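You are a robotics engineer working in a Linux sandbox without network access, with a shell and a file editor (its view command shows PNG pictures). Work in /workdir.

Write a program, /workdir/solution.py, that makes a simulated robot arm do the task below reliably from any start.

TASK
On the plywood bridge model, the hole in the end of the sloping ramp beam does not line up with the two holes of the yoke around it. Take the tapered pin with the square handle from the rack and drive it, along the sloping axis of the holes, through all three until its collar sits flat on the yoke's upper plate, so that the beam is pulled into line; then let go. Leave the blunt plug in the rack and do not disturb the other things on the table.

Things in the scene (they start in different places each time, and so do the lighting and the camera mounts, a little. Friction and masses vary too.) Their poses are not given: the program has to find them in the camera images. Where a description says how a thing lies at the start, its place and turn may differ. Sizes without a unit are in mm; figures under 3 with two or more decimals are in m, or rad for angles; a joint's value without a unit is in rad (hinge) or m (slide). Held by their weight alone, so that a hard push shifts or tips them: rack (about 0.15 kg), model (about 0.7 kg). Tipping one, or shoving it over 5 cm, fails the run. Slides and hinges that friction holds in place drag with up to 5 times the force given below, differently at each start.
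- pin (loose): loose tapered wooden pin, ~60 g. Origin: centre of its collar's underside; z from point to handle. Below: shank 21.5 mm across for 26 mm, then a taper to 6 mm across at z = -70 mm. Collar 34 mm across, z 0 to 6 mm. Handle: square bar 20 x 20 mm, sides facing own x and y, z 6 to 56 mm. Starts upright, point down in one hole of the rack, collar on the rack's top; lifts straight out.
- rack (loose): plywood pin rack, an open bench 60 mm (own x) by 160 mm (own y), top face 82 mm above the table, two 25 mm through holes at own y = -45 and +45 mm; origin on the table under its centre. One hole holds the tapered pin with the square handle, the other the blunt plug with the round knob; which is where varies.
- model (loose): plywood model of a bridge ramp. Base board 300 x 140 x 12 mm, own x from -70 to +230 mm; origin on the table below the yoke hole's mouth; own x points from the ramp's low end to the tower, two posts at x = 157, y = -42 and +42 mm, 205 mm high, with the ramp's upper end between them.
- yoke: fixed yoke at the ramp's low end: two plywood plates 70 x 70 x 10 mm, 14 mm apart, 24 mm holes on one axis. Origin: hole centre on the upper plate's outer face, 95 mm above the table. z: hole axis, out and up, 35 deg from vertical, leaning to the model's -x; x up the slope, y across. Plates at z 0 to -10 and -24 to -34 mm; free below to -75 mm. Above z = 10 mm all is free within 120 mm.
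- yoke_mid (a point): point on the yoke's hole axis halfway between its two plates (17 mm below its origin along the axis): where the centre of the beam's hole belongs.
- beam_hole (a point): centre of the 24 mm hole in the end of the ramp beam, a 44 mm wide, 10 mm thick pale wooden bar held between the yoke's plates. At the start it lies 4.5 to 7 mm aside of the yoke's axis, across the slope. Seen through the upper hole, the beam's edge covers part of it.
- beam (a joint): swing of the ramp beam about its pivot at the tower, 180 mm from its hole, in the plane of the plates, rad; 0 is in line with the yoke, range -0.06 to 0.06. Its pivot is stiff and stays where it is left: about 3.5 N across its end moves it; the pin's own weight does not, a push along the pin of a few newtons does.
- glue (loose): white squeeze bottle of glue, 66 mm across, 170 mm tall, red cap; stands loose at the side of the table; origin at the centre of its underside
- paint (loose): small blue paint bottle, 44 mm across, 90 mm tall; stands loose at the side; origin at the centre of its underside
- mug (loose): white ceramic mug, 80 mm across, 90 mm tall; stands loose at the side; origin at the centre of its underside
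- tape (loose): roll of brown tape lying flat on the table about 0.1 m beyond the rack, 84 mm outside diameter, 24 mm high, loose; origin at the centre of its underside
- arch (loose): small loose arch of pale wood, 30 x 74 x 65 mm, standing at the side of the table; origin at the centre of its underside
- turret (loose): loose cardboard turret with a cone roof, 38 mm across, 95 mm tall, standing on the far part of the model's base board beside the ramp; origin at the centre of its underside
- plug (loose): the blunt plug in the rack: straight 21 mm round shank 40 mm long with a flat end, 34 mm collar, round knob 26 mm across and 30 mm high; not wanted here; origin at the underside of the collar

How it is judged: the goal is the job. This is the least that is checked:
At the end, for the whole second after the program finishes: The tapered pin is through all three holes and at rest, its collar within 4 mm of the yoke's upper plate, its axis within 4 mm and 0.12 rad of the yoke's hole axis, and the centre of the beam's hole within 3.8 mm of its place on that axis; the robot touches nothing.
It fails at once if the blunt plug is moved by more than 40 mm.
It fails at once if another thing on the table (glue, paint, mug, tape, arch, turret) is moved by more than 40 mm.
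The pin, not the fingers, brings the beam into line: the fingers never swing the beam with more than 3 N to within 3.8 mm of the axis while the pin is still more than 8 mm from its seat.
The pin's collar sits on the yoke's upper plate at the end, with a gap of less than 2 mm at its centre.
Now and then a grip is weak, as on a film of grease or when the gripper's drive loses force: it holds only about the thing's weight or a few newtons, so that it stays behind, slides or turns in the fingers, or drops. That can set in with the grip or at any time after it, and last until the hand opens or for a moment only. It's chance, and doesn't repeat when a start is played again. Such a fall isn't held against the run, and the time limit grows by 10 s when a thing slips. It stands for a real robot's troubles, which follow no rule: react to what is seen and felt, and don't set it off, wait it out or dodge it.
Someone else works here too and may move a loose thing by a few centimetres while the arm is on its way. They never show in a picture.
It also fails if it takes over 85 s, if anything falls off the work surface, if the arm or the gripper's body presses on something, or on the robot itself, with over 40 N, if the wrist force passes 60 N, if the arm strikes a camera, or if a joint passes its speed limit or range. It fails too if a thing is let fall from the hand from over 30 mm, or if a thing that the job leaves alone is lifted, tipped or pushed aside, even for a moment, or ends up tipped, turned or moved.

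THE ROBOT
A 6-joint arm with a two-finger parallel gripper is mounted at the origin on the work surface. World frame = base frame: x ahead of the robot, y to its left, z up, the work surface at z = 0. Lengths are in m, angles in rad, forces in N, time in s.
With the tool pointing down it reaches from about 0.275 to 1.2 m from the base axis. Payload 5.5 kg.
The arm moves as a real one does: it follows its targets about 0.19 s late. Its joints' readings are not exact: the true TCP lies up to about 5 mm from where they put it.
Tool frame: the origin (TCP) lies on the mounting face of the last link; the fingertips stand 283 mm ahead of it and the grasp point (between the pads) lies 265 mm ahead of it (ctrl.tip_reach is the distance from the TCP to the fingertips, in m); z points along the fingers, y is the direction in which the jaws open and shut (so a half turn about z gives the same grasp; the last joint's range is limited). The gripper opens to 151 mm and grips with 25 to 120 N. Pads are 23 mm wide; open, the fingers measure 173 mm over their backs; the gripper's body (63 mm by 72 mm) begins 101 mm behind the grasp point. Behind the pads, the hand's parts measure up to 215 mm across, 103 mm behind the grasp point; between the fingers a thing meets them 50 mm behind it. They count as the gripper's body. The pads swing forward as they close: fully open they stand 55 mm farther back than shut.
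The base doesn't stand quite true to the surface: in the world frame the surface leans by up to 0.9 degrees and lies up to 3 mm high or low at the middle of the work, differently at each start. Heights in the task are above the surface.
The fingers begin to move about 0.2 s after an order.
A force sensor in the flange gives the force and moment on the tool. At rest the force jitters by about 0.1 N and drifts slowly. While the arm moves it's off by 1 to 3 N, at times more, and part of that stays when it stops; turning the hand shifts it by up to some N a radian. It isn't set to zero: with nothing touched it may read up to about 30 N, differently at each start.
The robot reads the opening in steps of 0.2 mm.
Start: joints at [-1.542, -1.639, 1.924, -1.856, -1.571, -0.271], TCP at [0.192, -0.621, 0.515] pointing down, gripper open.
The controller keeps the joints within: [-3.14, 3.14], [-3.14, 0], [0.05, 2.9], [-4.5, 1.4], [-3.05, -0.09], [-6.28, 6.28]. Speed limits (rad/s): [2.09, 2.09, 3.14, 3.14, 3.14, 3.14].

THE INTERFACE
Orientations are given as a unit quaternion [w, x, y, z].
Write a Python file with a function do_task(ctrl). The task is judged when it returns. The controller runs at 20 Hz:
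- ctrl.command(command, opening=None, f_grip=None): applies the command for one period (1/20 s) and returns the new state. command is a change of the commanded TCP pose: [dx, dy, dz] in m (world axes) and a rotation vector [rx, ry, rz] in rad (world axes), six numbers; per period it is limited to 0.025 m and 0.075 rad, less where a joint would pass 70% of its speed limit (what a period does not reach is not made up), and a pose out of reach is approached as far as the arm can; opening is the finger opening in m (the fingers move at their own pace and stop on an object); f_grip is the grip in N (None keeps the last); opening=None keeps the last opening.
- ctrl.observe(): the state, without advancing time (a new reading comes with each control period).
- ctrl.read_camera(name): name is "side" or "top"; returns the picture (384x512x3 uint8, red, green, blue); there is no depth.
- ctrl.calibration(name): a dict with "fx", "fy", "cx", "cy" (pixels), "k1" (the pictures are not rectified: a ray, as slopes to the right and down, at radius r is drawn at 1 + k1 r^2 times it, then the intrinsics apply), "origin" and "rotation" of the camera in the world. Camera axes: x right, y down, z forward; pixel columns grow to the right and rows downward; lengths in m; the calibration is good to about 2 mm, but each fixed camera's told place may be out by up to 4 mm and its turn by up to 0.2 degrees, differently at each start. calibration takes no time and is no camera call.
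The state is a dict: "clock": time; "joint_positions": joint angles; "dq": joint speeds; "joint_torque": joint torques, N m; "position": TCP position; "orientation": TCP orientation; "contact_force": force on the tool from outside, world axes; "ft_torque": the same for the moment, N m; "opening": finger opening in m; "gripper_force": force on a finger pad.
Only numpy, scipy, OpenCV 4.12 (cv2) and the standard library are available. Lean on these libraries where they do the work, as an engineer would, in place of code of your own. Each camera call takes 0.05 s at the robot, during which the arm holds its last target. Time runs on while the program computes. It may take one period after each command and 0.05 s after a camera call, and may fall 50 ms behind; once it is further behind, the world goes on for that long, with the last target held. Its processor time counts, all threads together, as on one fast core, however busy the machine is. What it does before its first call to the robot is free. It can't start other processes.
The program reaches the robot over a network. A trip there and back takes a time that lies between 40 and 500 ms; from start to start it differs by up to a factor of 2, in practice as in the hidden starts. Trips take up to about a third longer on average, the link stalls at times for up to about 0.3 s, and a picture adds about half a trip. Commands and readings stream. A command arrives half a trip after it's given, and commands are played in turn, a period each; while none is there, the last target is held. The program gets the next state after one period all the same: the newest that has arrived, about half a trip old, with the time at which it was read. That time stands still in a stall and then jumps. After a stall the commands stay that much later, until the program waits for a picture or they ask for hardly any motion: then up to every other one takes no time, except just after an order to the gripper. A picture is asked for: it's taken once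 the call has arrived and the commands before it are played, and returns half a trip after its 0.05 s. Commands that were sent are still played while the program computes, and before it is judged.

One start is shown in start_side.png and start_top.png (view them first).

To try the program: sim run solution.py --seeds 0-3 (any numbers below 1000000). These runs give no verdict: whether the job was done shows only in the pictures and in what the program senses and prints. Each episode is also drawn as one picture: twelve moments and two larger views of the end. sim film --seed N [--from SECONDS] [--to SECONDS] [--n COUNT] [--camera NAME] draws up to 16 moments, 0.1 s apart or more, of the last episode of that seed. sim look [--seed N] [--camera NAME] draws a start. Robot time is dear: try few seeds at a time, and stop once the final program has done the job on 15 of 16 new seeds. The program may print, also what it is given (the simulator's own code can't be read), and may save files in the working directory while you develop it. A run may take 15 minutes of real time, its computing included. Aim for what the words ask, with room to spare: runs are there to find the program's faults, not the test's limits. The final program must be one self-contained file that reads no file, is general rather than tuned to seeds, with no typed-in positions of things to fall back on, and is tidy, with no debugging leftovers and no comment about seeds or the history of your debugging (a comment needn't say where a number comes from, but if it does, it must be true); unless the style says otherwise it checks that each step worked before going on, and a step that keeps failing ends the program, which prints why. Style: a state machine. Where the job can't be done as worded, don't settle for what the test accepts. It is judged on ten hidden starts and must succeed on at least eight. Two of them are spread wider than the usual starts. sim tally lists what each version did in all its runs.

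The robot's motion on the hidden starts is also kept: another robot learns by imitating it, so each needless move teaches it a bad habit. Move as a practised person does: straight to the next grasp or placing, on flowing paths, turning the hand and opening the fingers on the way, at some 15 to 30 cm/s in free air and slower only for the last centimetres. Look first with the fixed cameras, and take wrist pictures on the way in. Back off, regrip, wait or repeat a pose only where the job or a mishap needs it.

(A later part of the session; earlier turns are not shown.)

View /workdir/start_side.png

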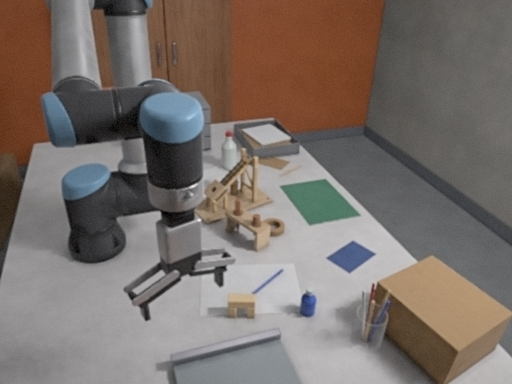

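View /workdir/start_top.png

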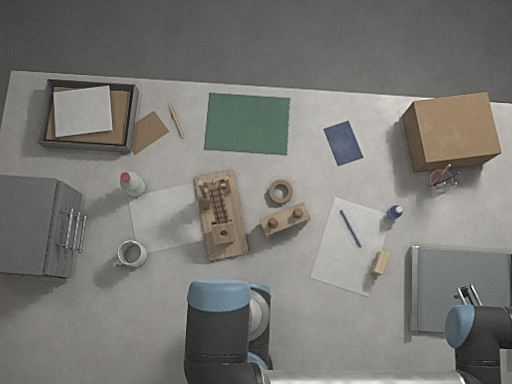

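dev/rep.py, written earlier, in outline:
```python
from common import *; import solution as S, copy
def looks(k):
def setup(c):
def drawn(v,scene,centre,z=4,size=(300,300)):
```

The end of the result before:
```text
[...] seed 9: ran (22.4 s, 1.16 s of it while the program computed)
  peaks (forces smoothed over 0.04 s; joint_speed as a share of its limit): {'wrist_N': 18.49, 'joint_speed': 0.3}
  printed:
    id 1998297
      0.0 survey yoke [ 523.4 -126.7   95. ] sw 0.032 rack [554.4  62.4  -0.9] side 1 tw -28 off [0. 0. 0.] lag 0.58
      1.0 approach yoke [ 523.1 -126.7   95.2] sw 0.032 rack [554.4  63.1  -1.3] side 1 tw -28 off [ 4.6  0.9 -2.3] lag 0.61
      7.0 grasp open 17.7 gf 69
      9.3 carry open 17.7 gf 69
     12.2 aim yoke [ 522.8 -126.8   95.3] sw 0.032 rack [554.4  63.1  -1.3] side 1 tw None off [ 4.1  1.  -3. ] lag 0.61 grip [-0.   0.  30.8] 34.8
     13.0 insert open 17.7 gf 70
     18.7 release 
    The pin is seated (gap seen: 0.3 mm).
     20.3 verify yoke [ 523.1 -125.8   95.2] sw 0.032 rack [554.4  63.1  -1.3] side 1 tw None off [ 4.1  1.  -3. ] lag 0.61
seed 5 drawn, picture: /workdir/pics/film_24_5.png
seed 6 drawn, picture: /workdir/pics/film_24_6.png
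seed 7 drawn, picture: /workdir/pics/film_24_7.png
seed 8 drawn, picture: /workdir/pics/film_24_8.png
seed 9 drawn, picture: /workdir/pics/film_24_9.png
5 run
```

```bash
cd /workdir/dev; python3 rep.py 1831872 1587081 2139966; python3 -c "
from rep import *
for k in (1831872,1587081): forces(k,3); print()
for k in (1831872,1587081,2139966,2297039):
  for c in looks(k):
    if c['name'] in('grasp','carry'):
      if c['name']=='grasp': f0=c['cmds'][0][3]['contact_force']
      for e in (c['cmds'][-12::2] if c['name']=='grasp' else c['cmds'][:24:3]): print(c['name'],round(e[3]['clock'],2),e[3]['contact_force']-f0,round(e[3]['opening']*1e3,1),round(e[3]['gripper_force']))
  print()"
```

View /workdir/dev/z.png

```text
insert 15.15 cmd -3.3 got -21.8 [-0.3 -1.5] [-0.4  0.2 -0.3] 17.9
insert 15.26 cmd -1.2 got -16.4 [-0.1 -1.8] [-1.2  0.   0.1] 17.9
insert 15.45 cmd 0.9 got -7.4 [-0.2 -2.2] [-0.6 -0.2 -0.8] 17.9
insert 15.57 cmd 3.0 got -4.3 [-0.2 -2.3] [-0.6  0.1 -0.7] 17.9
insert 15.75 cmd 5.1 got -2.1 [-0.1 -2.3] [-1.  -0.1 -0.2] 17.9
insert 15.89 cmd 7.1 got -0.1 [-0.1 -2.2] [-0.8 -0.3 -0.2] 17.9
insert 16.04 cmd 9.2 got 1.9 [-0.1 -2.3] [-0.7 -0.  -0.2] 17.9
insert 16.20 cmd 11.3 got 4.1 [-0.1 -2.3] [-0.8 -0.1 -0.6] 17.9
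insert 16.35 cmd 13.4 got 6.2 [-0.1 -2.3] [-0.4 -0.4 -0.2] 17.9
insert 16.50 cmd 15.5 got 8.3 [-0.1 -2.3] [-0.1 -0.2 -0.5] 17.9
insert 16.63 cmd 19.9 got 10.2 [-0.1 -2.3] [-0.8  0.  -0.1] 17.9
insert 16.79 cmd 25.1 got 12.4 [-0.1 -2.3] [-0.1 -0.3  0.5] 17.9
insert 16.94 cmd 30.4 got 14.5 [-0.1 -2.3] [-0.8  0.2  0.1] 17.9
insert 17.10 cmd 35.6 got 18.0 [-0.  -2.1] [-0.4 -0.9  0.1] 17.9
insert 17.25 cmd 40.9 got 22.8 [ 0.  -1.9] [ 0.2 -1.5  0.6] 17.9
insert 17.40 cmd 46.1 got 28.0 [ 0.1 -1.5] [-0.4 -1.7  1. ] 17.9
insert 17.52 cmd 51.4 got 32.0 [ 0.1 -1.2] [ 0.3 -1.9  0.3] 17.9
insert 17.70 cmd 56.6 got 38.4 [ 0.4 -0.9] [ 1.8 -2.1  4.1] 17.9
insert 17.84 cmd 61.8 got 43.3 [ 0.8 -0.5] [ 3.3 -0.1  3.6] 17.9
insert 17.97 cmd 65.1 got 47.6 [ 0.9 -0.3] [3.9 0.4 3.9] 17.9
insert 18.15 cmd 66.7 got 54.1 [ 1.1 -0.3] [5.1 0.3 3.9] 17.9
insert 18.30 cmd 67.6 got 59.3 [ 1.1 -0.3] [5.7 1.6 4. ] 17.9
insert 18.44 cmd 68.1 got 63.1 [ 1.2 -0.3] [6.2 1.2 3.6] 17.9
insert 18.60 cmd 68.5 got 65.7 [ 1.2 -0.3] [6.5 1.  3.3] 17.9
insert 18.74 cmd 68.9 got 66.7 [ 1.4 -0.4] [ 8.   4.1 24.2] 17.9
release 18.79 cmd 67.9 got 66.8 [ 1.5 -0.5] [ 8.7  3.1 25.9] 17.9
release 18.95 cmd 67.9 got 67.2 [ 2.  -0.8] [ 9.7  2.4 31.6] 17.9
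release 19.08 cmd 67.9 got 67.5 [ 2.4 -1. ] [11.2  1.7 35.4] 17.9
release 19.23 cmd 67.9 got 67.6 [ 2.5 -1.1] [10.9  0.3 26.9] 17.9
release 19.40 cmd 67.9 got 67.7 [ 0.9 -0.4] [-0.7  0.   0.3] 26.9
release 19.54 cmd 67.7 got 67.9 [-0.  0.] [ 0.3 -0.5 -0.1] 49.1
release 19.67 cmd 61.9 got 67.9 [ 0. -0.] [ 0.3 -0.3 -0.3] 50.0
release 19.85 cmd 43.0 got 67.9 [ 0.  -0.1] [ 0.1 -0.5 -0.3] 50.0
release 20.00 cmd 19.2 got 67.3 [0.3 0. ] [ 0.2 -0.3 -0.5] 50.0
release 20.15 cmd 4.5 got 61.0 [4.4 0.1] [-1.3 -0.3 -1.2] 50.0

insert 15.18 cmd -4.6 got -30.7 [ 2.2 -0.5] [-0.2  0.8 -0.1] 17.7
insert 15.33 cmd -2.6 got -23.1 [ 1.5 -1.1] [-0.   0.   0.2] 17.7
insert 15.49 cmd -0.8 got -14.0 [ 0.5 -1.8] [ 0.2  0.7 -0.1] 17.7
insert 15.60 cmd 1.0 got -8.9 [ 0.1 -2.1] [-0.6  0.2 -0.1] 17.7
insert 15.78 cmd 2.8 got -4.1 [-0.1 -2.2] [ 0.1  0.4 -0.2] 17.7
insert 15.93 cmd 4.7 got -1.9 [-0.1 -2.3] [-0.2  0.4  0.3] 17.7
insert 16.09 cmd 6.5 got 0.0 [-0.1 -2.2] [-0.  -0.   0.3] 17.7
insert 16.23 cmd 8.3 got 1.7 [-0.1 -2.2] [-0.2  0.3 -0.2] 17.7
insert 16.38 cmd 10.1 got 3.6 [-0.1 -2.3] [0.2 0.6 0.1] 17.7
insert 16.52 cmd 11.9 got 5.3 [-0.1 -2.3] [ 0.4  0.5 -0.1] 17.7
insert 16.68 cmd 13.7 got 7.2 [-0.  -2.3] [ 0.2  0.7 -0.1] 17.7
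insert 16.82 cmd 15.5 got 8.9 [-0.1 -2.3] [ 0.1  0.3 -0.3] 17.7
insert 16.99 cmd 19.7 got 10.9 [-0.  -2.3] [-0.  0. -0.] 17.7
insert 17.14 cmd 24.9 got 12.7 [-0.1 -2.3] [ 0.1 -0.   0. ] 17.7
insert 17.27 cmd 30.2 got 14.3 [-0.  -2.3] [ 0.1  0.1 -0.2] 17.7
insert 17.43 cmd 35.4 got 17.2 [ 0.  -2.1] [ 0.  -0.   0.4] 17.7
insert 17.59 cmd 40.7 got 22.1 [-0.  -1.7] [0.  0.1 0.4] 17.7
insert 17.74 cmd 45.9 got 27.2 [ 0.1 -1.6] [ 0.  -1.8  0.8] 17.7
insert 17.89 cmd 51.2 got 32.4 [ 0.2 -1.2] [ 0.7 -1.4  1. ] 17.7
insert 18.02 cmd 56.4 got 37.0 [ 0.5 -1. ] [ 3.3 -1.1  6.3] 17.7
insert 18.18 cmd 61.6 got 42.5 [ 0.7 -0.5] [ 3.5 -0.7  4.8] 17.7
insert 18.34 cmd 65.0 got 48.0 [ 0.8 -0.4] [ 3.9 -0.5  5.7] 17.7
insert 18.48 cmd 66.7 got 53.0 [ 0.9 -0.4] [ 4.3 -0.5  4.1] 17.7
insert 18.64 cmd 67.6 got 58.5 [ 1.  -0.4] [4.9 0.2 3.9] 17.7
insert 18.78 cmd 68.0 got 62.6 [ 1.  -0.4] [5.6 0.4 4.3] 17.7
insert 18.93 cmd 68.4 got 64.9 [ 1.6 -0.6] [10.6  4.9 39.9] 17.7

grasp 9.97 [-0.   0.7 -0.5] 50.0 0
grasp 10.07 [0.2 0.8 0.2] 50.0 0
grasp 10.18 [0.3 0.8 0. ] 50.0 0
grasp 10.28 [ 0.1  1.  -0.6] 48.6 0
grasp 10.38 [ 0.3  0.7 -0.1] 32.9 0
grasp 10.45 [1.1 1.5 7.1] 21.1 11
carry 10.56 [-1.1  3.2 11.9] 17.9 68
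carry 10.72 [-1.3  3.4 11.8] 17.9 68
carry 10.88 [-1.3  3.6 11.6] 17.9 68
carry 11.02 [-1.2  3.2  8.8] 17.9 68
carry 11.18 [ 0.2  1.2 -1.6] 17.9 69
carry 11.32 [ 0.4  1.3 -2. ] 17.9 69
carry 11.47 [-0.4  1.1 -1. ] 17.9 69
carry 11.62 [ 0.7  1.  -0.3] 17.9 69

grasp 9.78 [-1.2  0.8 -1.3] 50.0 0
grasp 9.89 [-1.   0.3 -0.5] 50.0 0
grasp 9.99 [-1.   0.6 -0.6] 50.0 0
grasp 10.1 [-1.2  0.5 -0.3] 50.0 0
grasp 10.18 [-1.1  0.3 -0.7] 39.6 0
grasp 10.3 [ 1.3 -0.   5.3] 19.7 5
carry 10.38 [-0.4  0.8  6.8] 17.7 70
carry 10.55 [-0.5  0.7  6.9] 17.7 70
carry 10.7 [-0.5  1.   6.5] 17.7 70
carry 10.84 [-0.7  0.9  6.6] 17.7 70
carry 11.0 [-0.7  0.9 -2.1] 17.7 70
carry 11.14 [-1.1  0.5 -3.3] 17.7 70
carry 11.3 [-1.9  0.2 -2.4] 17.7 70
carry 11.37 [-1.7  0.9 -2.9] 17.7 70

grasp 8.54 [ 1.7  1.  -0. ] 50.0 0
grasp 8.64 [1.4 0.5 0. ] 50.0 0
grasp 8.75 [ 1.6  1.1 -0.3] 50.0 0
grasp 8.82 [1.6 0.8 0.1] 50.0 0
grasp 8.94 [1.6 0.9 0.1] 35.6 0
grasp 9.02 [2.  0.6 0.4] 23.7 0
carry 9.13 [3.  0.3 7.4] 17.7 70
carry 9.29 [2.7 0.5 7.5] 17.7 70
carry 9.43 [2.6 0.5 7.3] 17.7 70
carry 9.57 [2.6 0.6 7.6] 17.7 70
carry 9.73 [ 2.7 -0.3  1.7] 17.7 69
carry 9.88 [ 2.1  0.7 -1.8] 17.7 69
carry 10.04 [ 1.9  0.8 -2.9] 17.7 69
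carry 10.15 [ 1.9  0.6 -2. ] 17.7 69

grasp 7.72 [1.4 0.  0.5] 50.0 0
grasp 7.8 [ 0.8  0.1 -0.2] 50.0 0
grasp 7.92 [ 1.6 -0.  -0.5] 50.0 0
grasp 8.02 [ 1.2  0.1 -0.2] 50.0 0
grasp 8.12 [ 0.9 -0.1 -0.4] 41.0 0
grasp 8.22 [ 0.9 -0.1  0.1] 25.1 0
carry 8.32 [ 1.5  0.6 11. ] 18.1 68
carry 8.46 [ 1.7  0.1 11.1] 18.1 68
carry 8.59 [ 1.6  0.2 11.1] 18.1 68
carry 8.76 [1.7 0.2 8.5] 18.1 68
carry 8.93 [ 0.8  0.2 -1.4] 18.1 69
carry 9.07 [ 1.4  0.3 -1.9] 18.1 69
carry 9.22 [ 1.5 -0.9 -1.6] 18.1 69
carry 9.38 [ 2.9 -0.3 -1.2] 18.1 69
```

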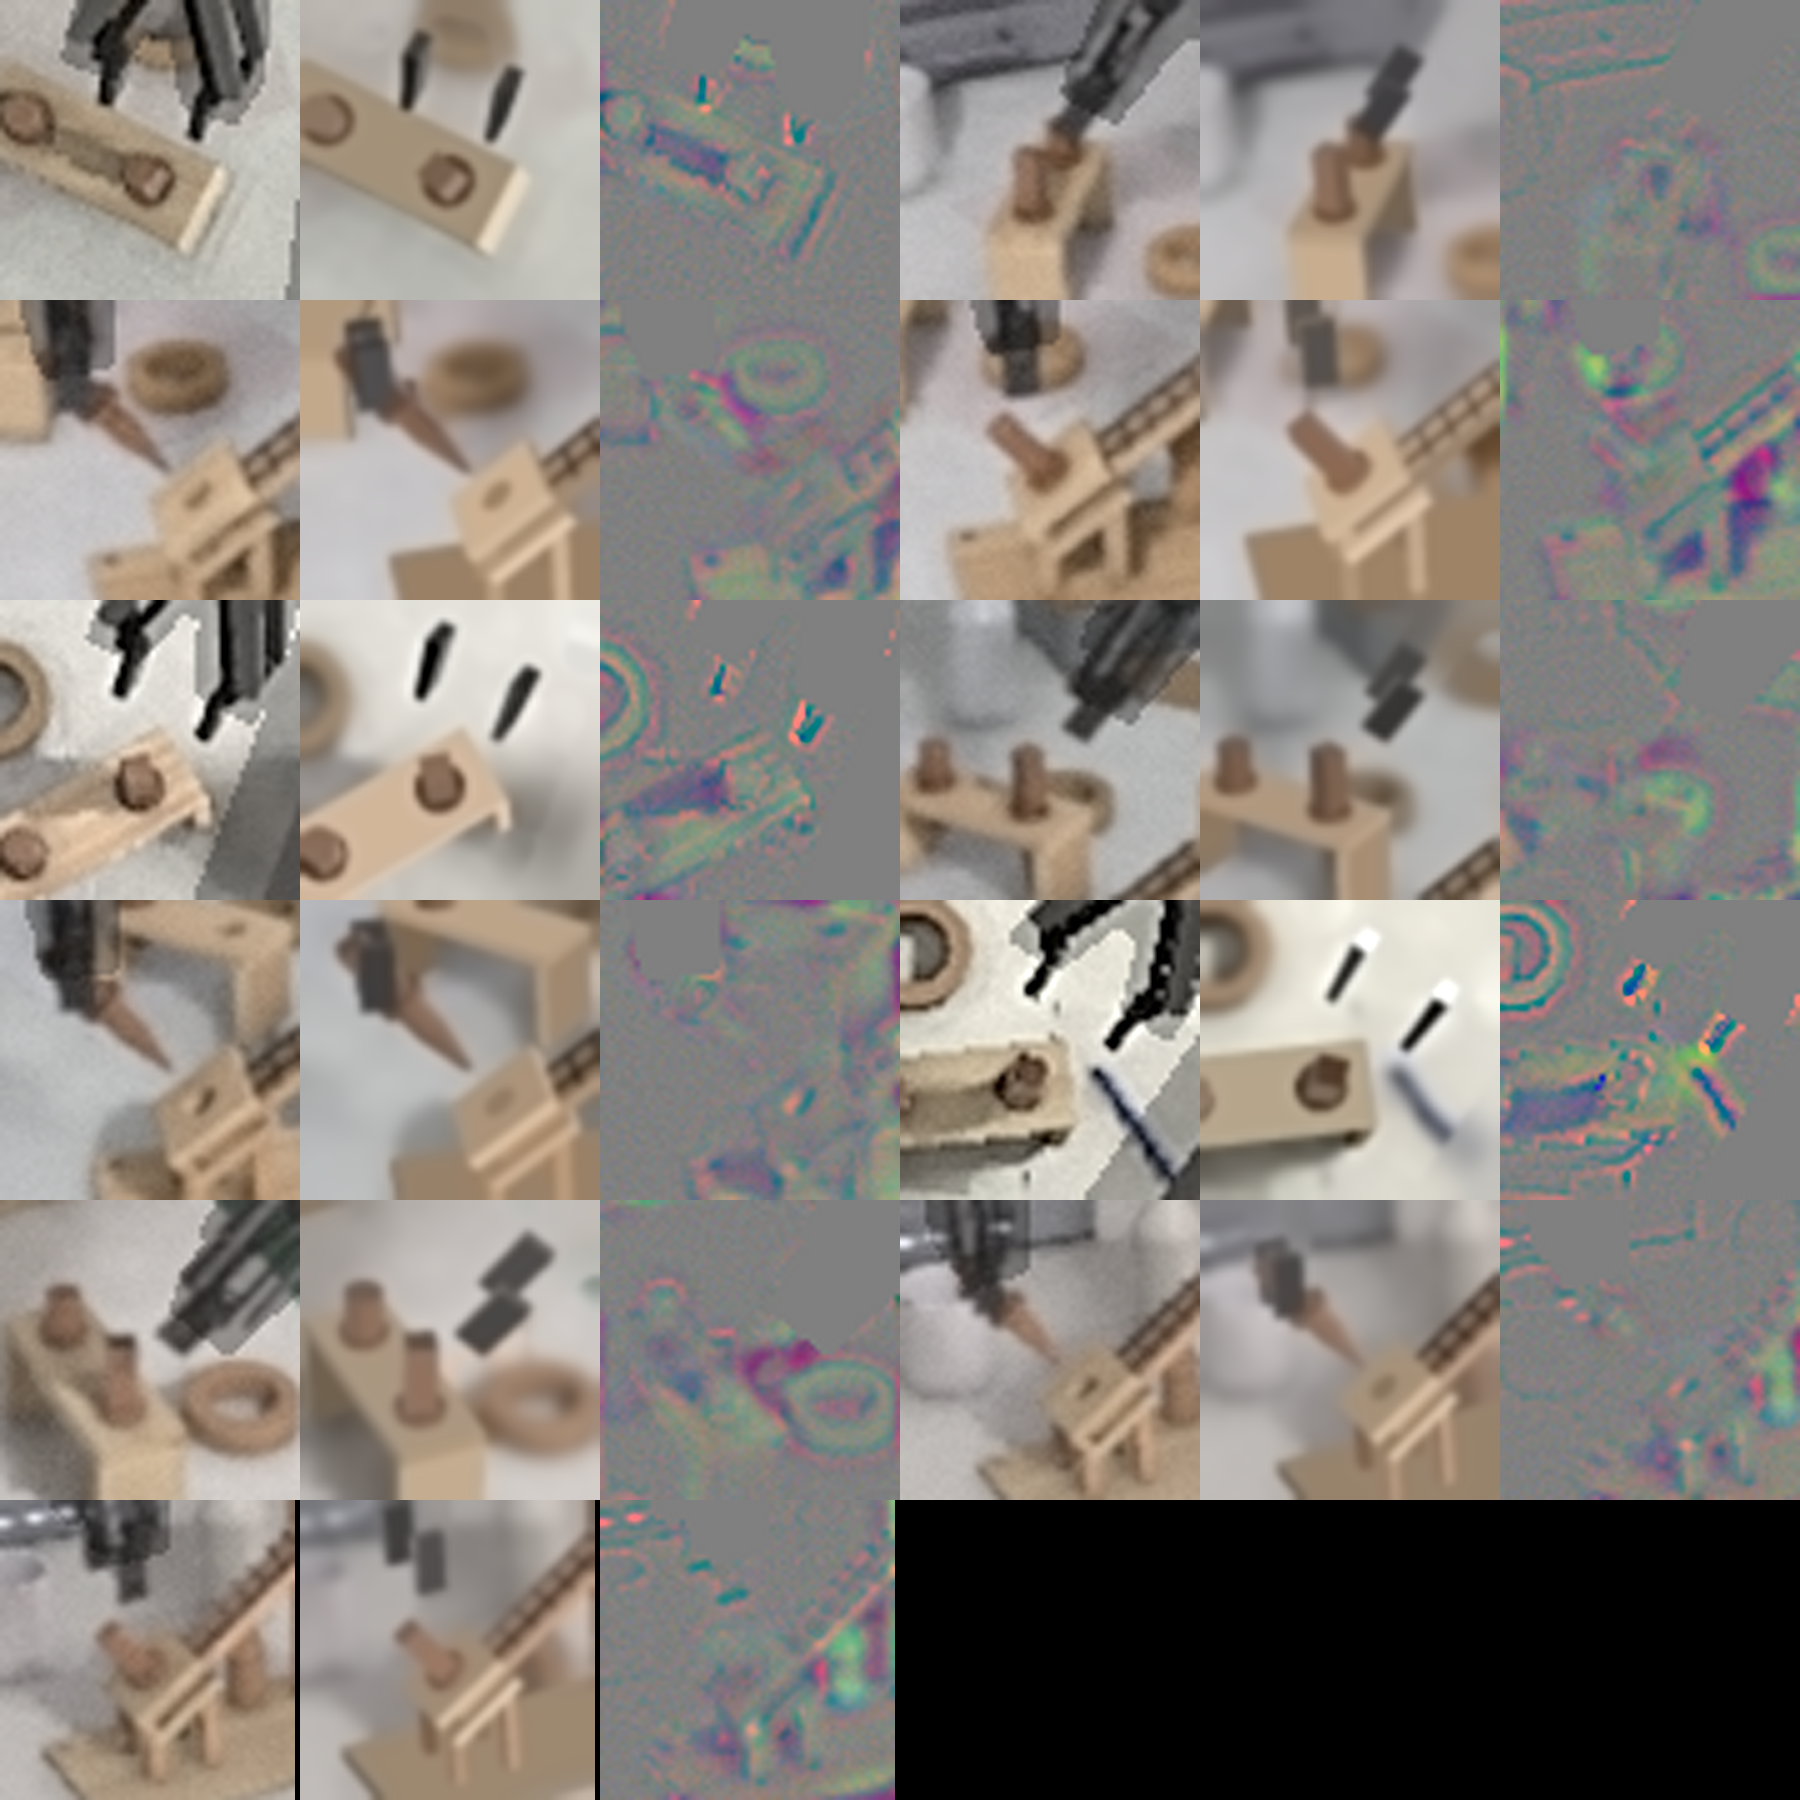

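```bash
cd /workdir/dev; cat > t1.py <<'E'
from rep import *
K=[1702299,1901648,1831872,2297039,1587081,2139966,1998297]
ims=[]
for k in K:
    C=looks(k); i=[c['name'] for c in C].index('aim'); c=C[i]; n=C[i+1]
    # contact depth
    W=S.World(); W.__dict__.update(n['W']); Yi=np.linalg.inv(W.yoke); g=np.linalg.inv(n['grip']); f0=n['cmds'][0][3]['contact_force']
    d=np.array([(70-(Yi@S.nudge(S.hand_pose(e[3]),W.offset)@g)[2,3]*1e3,(e[3]['contact_force']-f0)@W.yoke[:3,2]) for e in n['cmds']])
    dr=np.median(d[(d[:,0]>55)&(d[:,0]<62),1]); j=np.flatnonzero((d[:,0]>58)&(d[:,1]>dr+3))[0]; seat=d[j-1:j+1,0].mean()
    W,V,hand,op=setup(dict(c,W=n['W'])); pin=n['pin']; foc=S.outline(S.pin_thing(pin))
    m=[S.fit(V,lambda x:[S.finger_thing(hand,op)+S.pin_thing(pin@S.pose((0,0,z*1e-3)))]+W.scene(),foc,rounds=0)[1] for z in range(-8,5)]
    print(k,'grip %.1f seat %.1f true %.1f'%(n['grip'][2,3]*1e3,seat,n['grip'][2,3]*1e3+70-seat),np.round(np.array(m)-min(m)))
    if k in K[2:6]: ims+=drawn(V[0],W.scene()+[S.finger_thing(hand,op)+S.pin_thing(pin)],S.apply(pin,(0,0,-.025)),11,(480,480))
show(ims,3)
E
python3 t1.py
```

View /workdir/dev/z.png

```text
1702299 grip 29.6 seat 68.9 true 30.8 [138. 122. 102.  80.  56.  34.  22.   7.   0.  13.  16.  33.  45.]
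1901648 grip 34.4 seat 69.8 true 34.6 [59. 53. 50. 29. 22. 20. 12.  0.  0. 18. 25. 42. 67.]
1831872 grip 31.1 seat 66.4 true 34.7 [100.  87.  68.  55.  42.  20.  12.   1.  21.  24.   0.  13.  37.]
2297039 grip 34.1 seat 67.6 true 36.6 [86. 86. 69. 49. 34. 24.  5.  0.  2. 13. 22. 44. 58.]
1587081 grip 26.8 seat 64.2 true 32.6 [171. 144. 112.  84.  54.  32.   5.   0.   3.  16.  30.  43.  63.]
2139966 grip 32.6 seat 70.0 true 32.6 [82. 66. 59. 42. 33. 12.  7.  3.  0.  7. 15. 15. 35.]
1998297 grip 30.8 seat 69.2 true 31.6 [116.  94.  77.  59.  44.  28.  18.   7.   0.   4.   2.   8.  20.]
```

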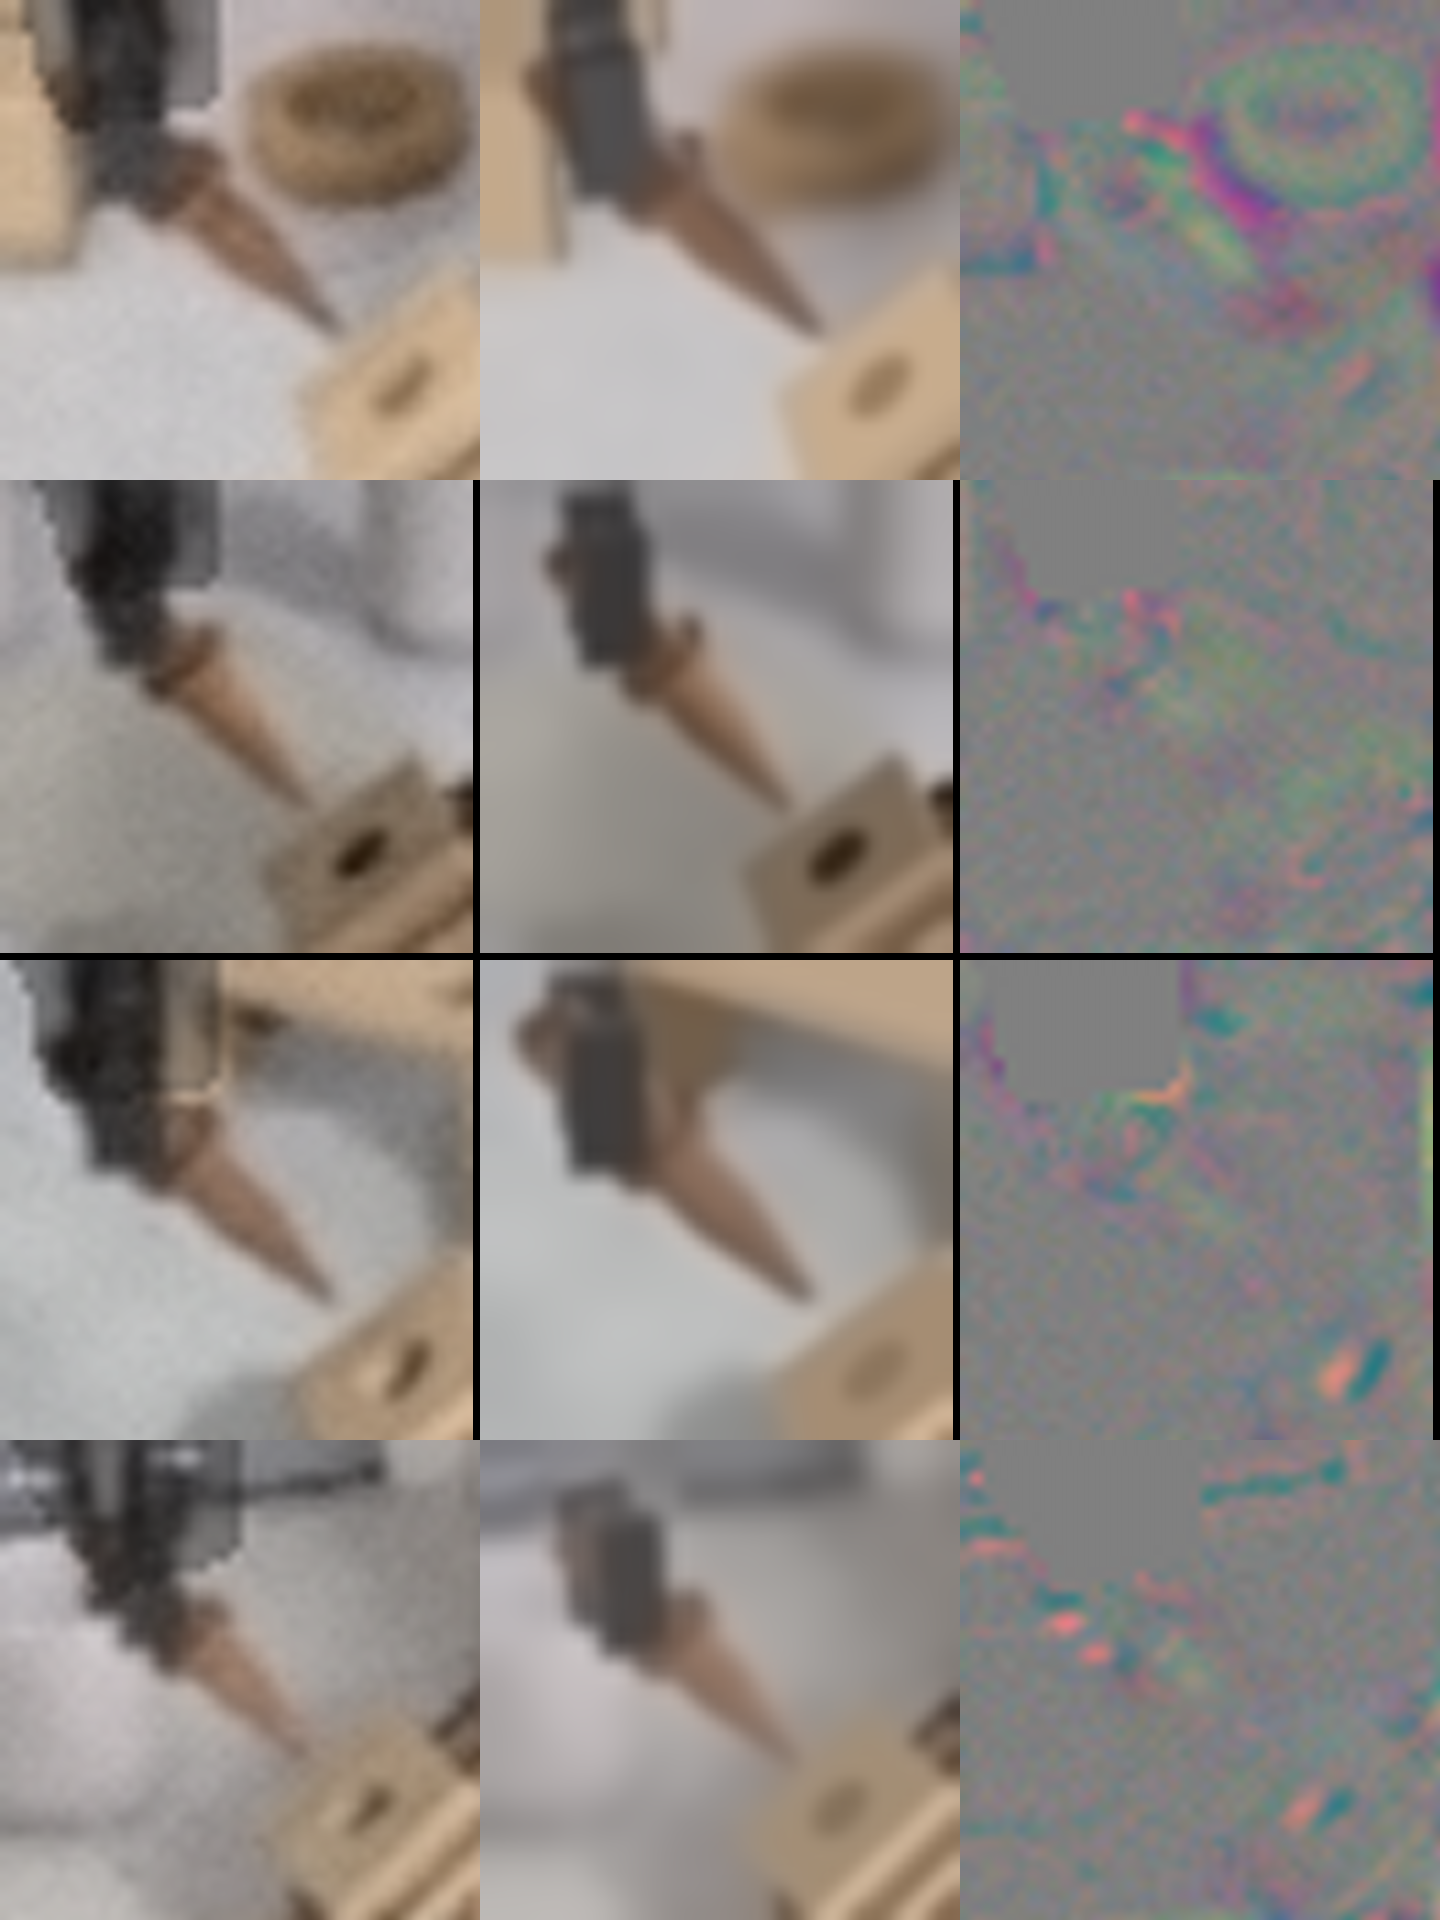

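```bash
cd /workdir/dev; cat > t2.py <<'E'
from rep import *
K=[1702299,1831872,2297039,1901648,2139966,1998297]
ims=[]
for k in K:
    c=looks(k)[-1]; W,V,hand,op=setup(c); f=[S.finger_thing(hand,op)]; W.track_model(V,f)
    foc=S.outline([(S.HEAD,W.yoke)])
    m=[S.fit(V,lambda x:W.scene()+[[(S.HEAD,W.yoke@S.pose((0,0,z*1e-3)))]]+f,foc,rounds=0)[1] for z in range(-4,9)]
    print(k,np.round(np.array(m)-min(m)))
    if k in K[:3]: ims+=drawn(V[0],W.scene()+[[(S.HEAD,W.yoke)]]+f,S.apply(W.yoke,(0,0,.01)),11,(480,480))
show(ims,3)
C=looks(1587081)
for c in C:
    if c['pics']: print(c['name'],c['st']['clock'],(S.hand_pose(c['st'])-(c['cmds'][-1][5] if c['cmds'] else 0))[:3,3]*1e3, [(round(e[3]['clock'],2),round(S.distance(S.hand_pose(e[3]),e[5])*1e3,1)) for e in c['cmds'][-3:]])
for c in C:
    if c['name']=='insert':
        for e in c['cmds'][-8:]: print(round(e[3]['clock'],3),e[3]['contact_force']-c['cmds'][0][3]['contact_force'],(e[3]['ft_torque']-c['cmds'][0][3]['ft_torque'])*100,e[3]['position']*1e3)
E
python3 t2.py; cd ..; sim film --seed 7 --from 18.3 --to 19.25 --n 4
```

View /workdir/dev/z.png

```text
1702299 [ 10.   4.  14.   0.  25.  54.  74.  88. 111. 116.  97. 106. 112.]
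1831872 [117.  61.  60.  22.   2.   0.   7.  30.  36.  63.  68.  82.  88.]
2297039 [75. 52. 29. 13.  0.  5. 15. 36. 44. 64. 66. 78. 94.]
1901648 [46. 21. 15.  8.  0. 15. 19. 18. 20. 44. 54. 51. 88.]
2139966 [56. 45. 15.  0.  1.  1. 10. 17. 28. 29. 35. 39. 48.]
1998297 [ 40.  23.   6.   0.   1.  17.  30.  55.  83. 107. 118. 128. 128.]
survey 1.025 [ 192.  -621.   250.2] []
approach 7.1417 [-0. -0. -0.] [(5.79, np.float64(39.2)), (5.87, np.float64(26.9)), (5.92, np.float64(19.8))]
aim 14.2333 [-0.1  0.1 -0. ] [(13.39, np.float64(47.5)), (13.44, np.float64(43.6)), (13.49, np.float64(40.3))]
18.592 [ 1.7 -0.7  5.9] [-37.1 -80.6  -4.8] [ 415.  -131.6  392.2]
18.642 [ 1.7 -0.1  6. ] [-30.5 -88.4  -4.8] [ 415.9 -131.7  390.8]
18.667 [ 2.3 -0.2  6.2] [-26.7 -91.9  -4.9] [ 416.4 -131.8  390.1]
18.733 [2.  0.1 6.8] [ -20.5 -100.7   -4.8] [ 417.6 -132.   388.5]
18.783 [2.2 0.  6.7] [ -18.3 -107.1   -3.4] [ 418.3 -132.1  387.5]
18.842 [2.9 0.3 7.3] [ -14.4 -111.8   -3.7] [ 419.  -132.2  386.5]
18.883 [-8.2  6.8 31.2] [244.1 314.4   0.6] [ 419.4 -132.3  386. ]
18.933 [-13.3   7.1  38.8] [257.4 494.    6.4] [ 419.9 -132.5  385.9]
picture: /workdir/pics/part_1_7.png
```

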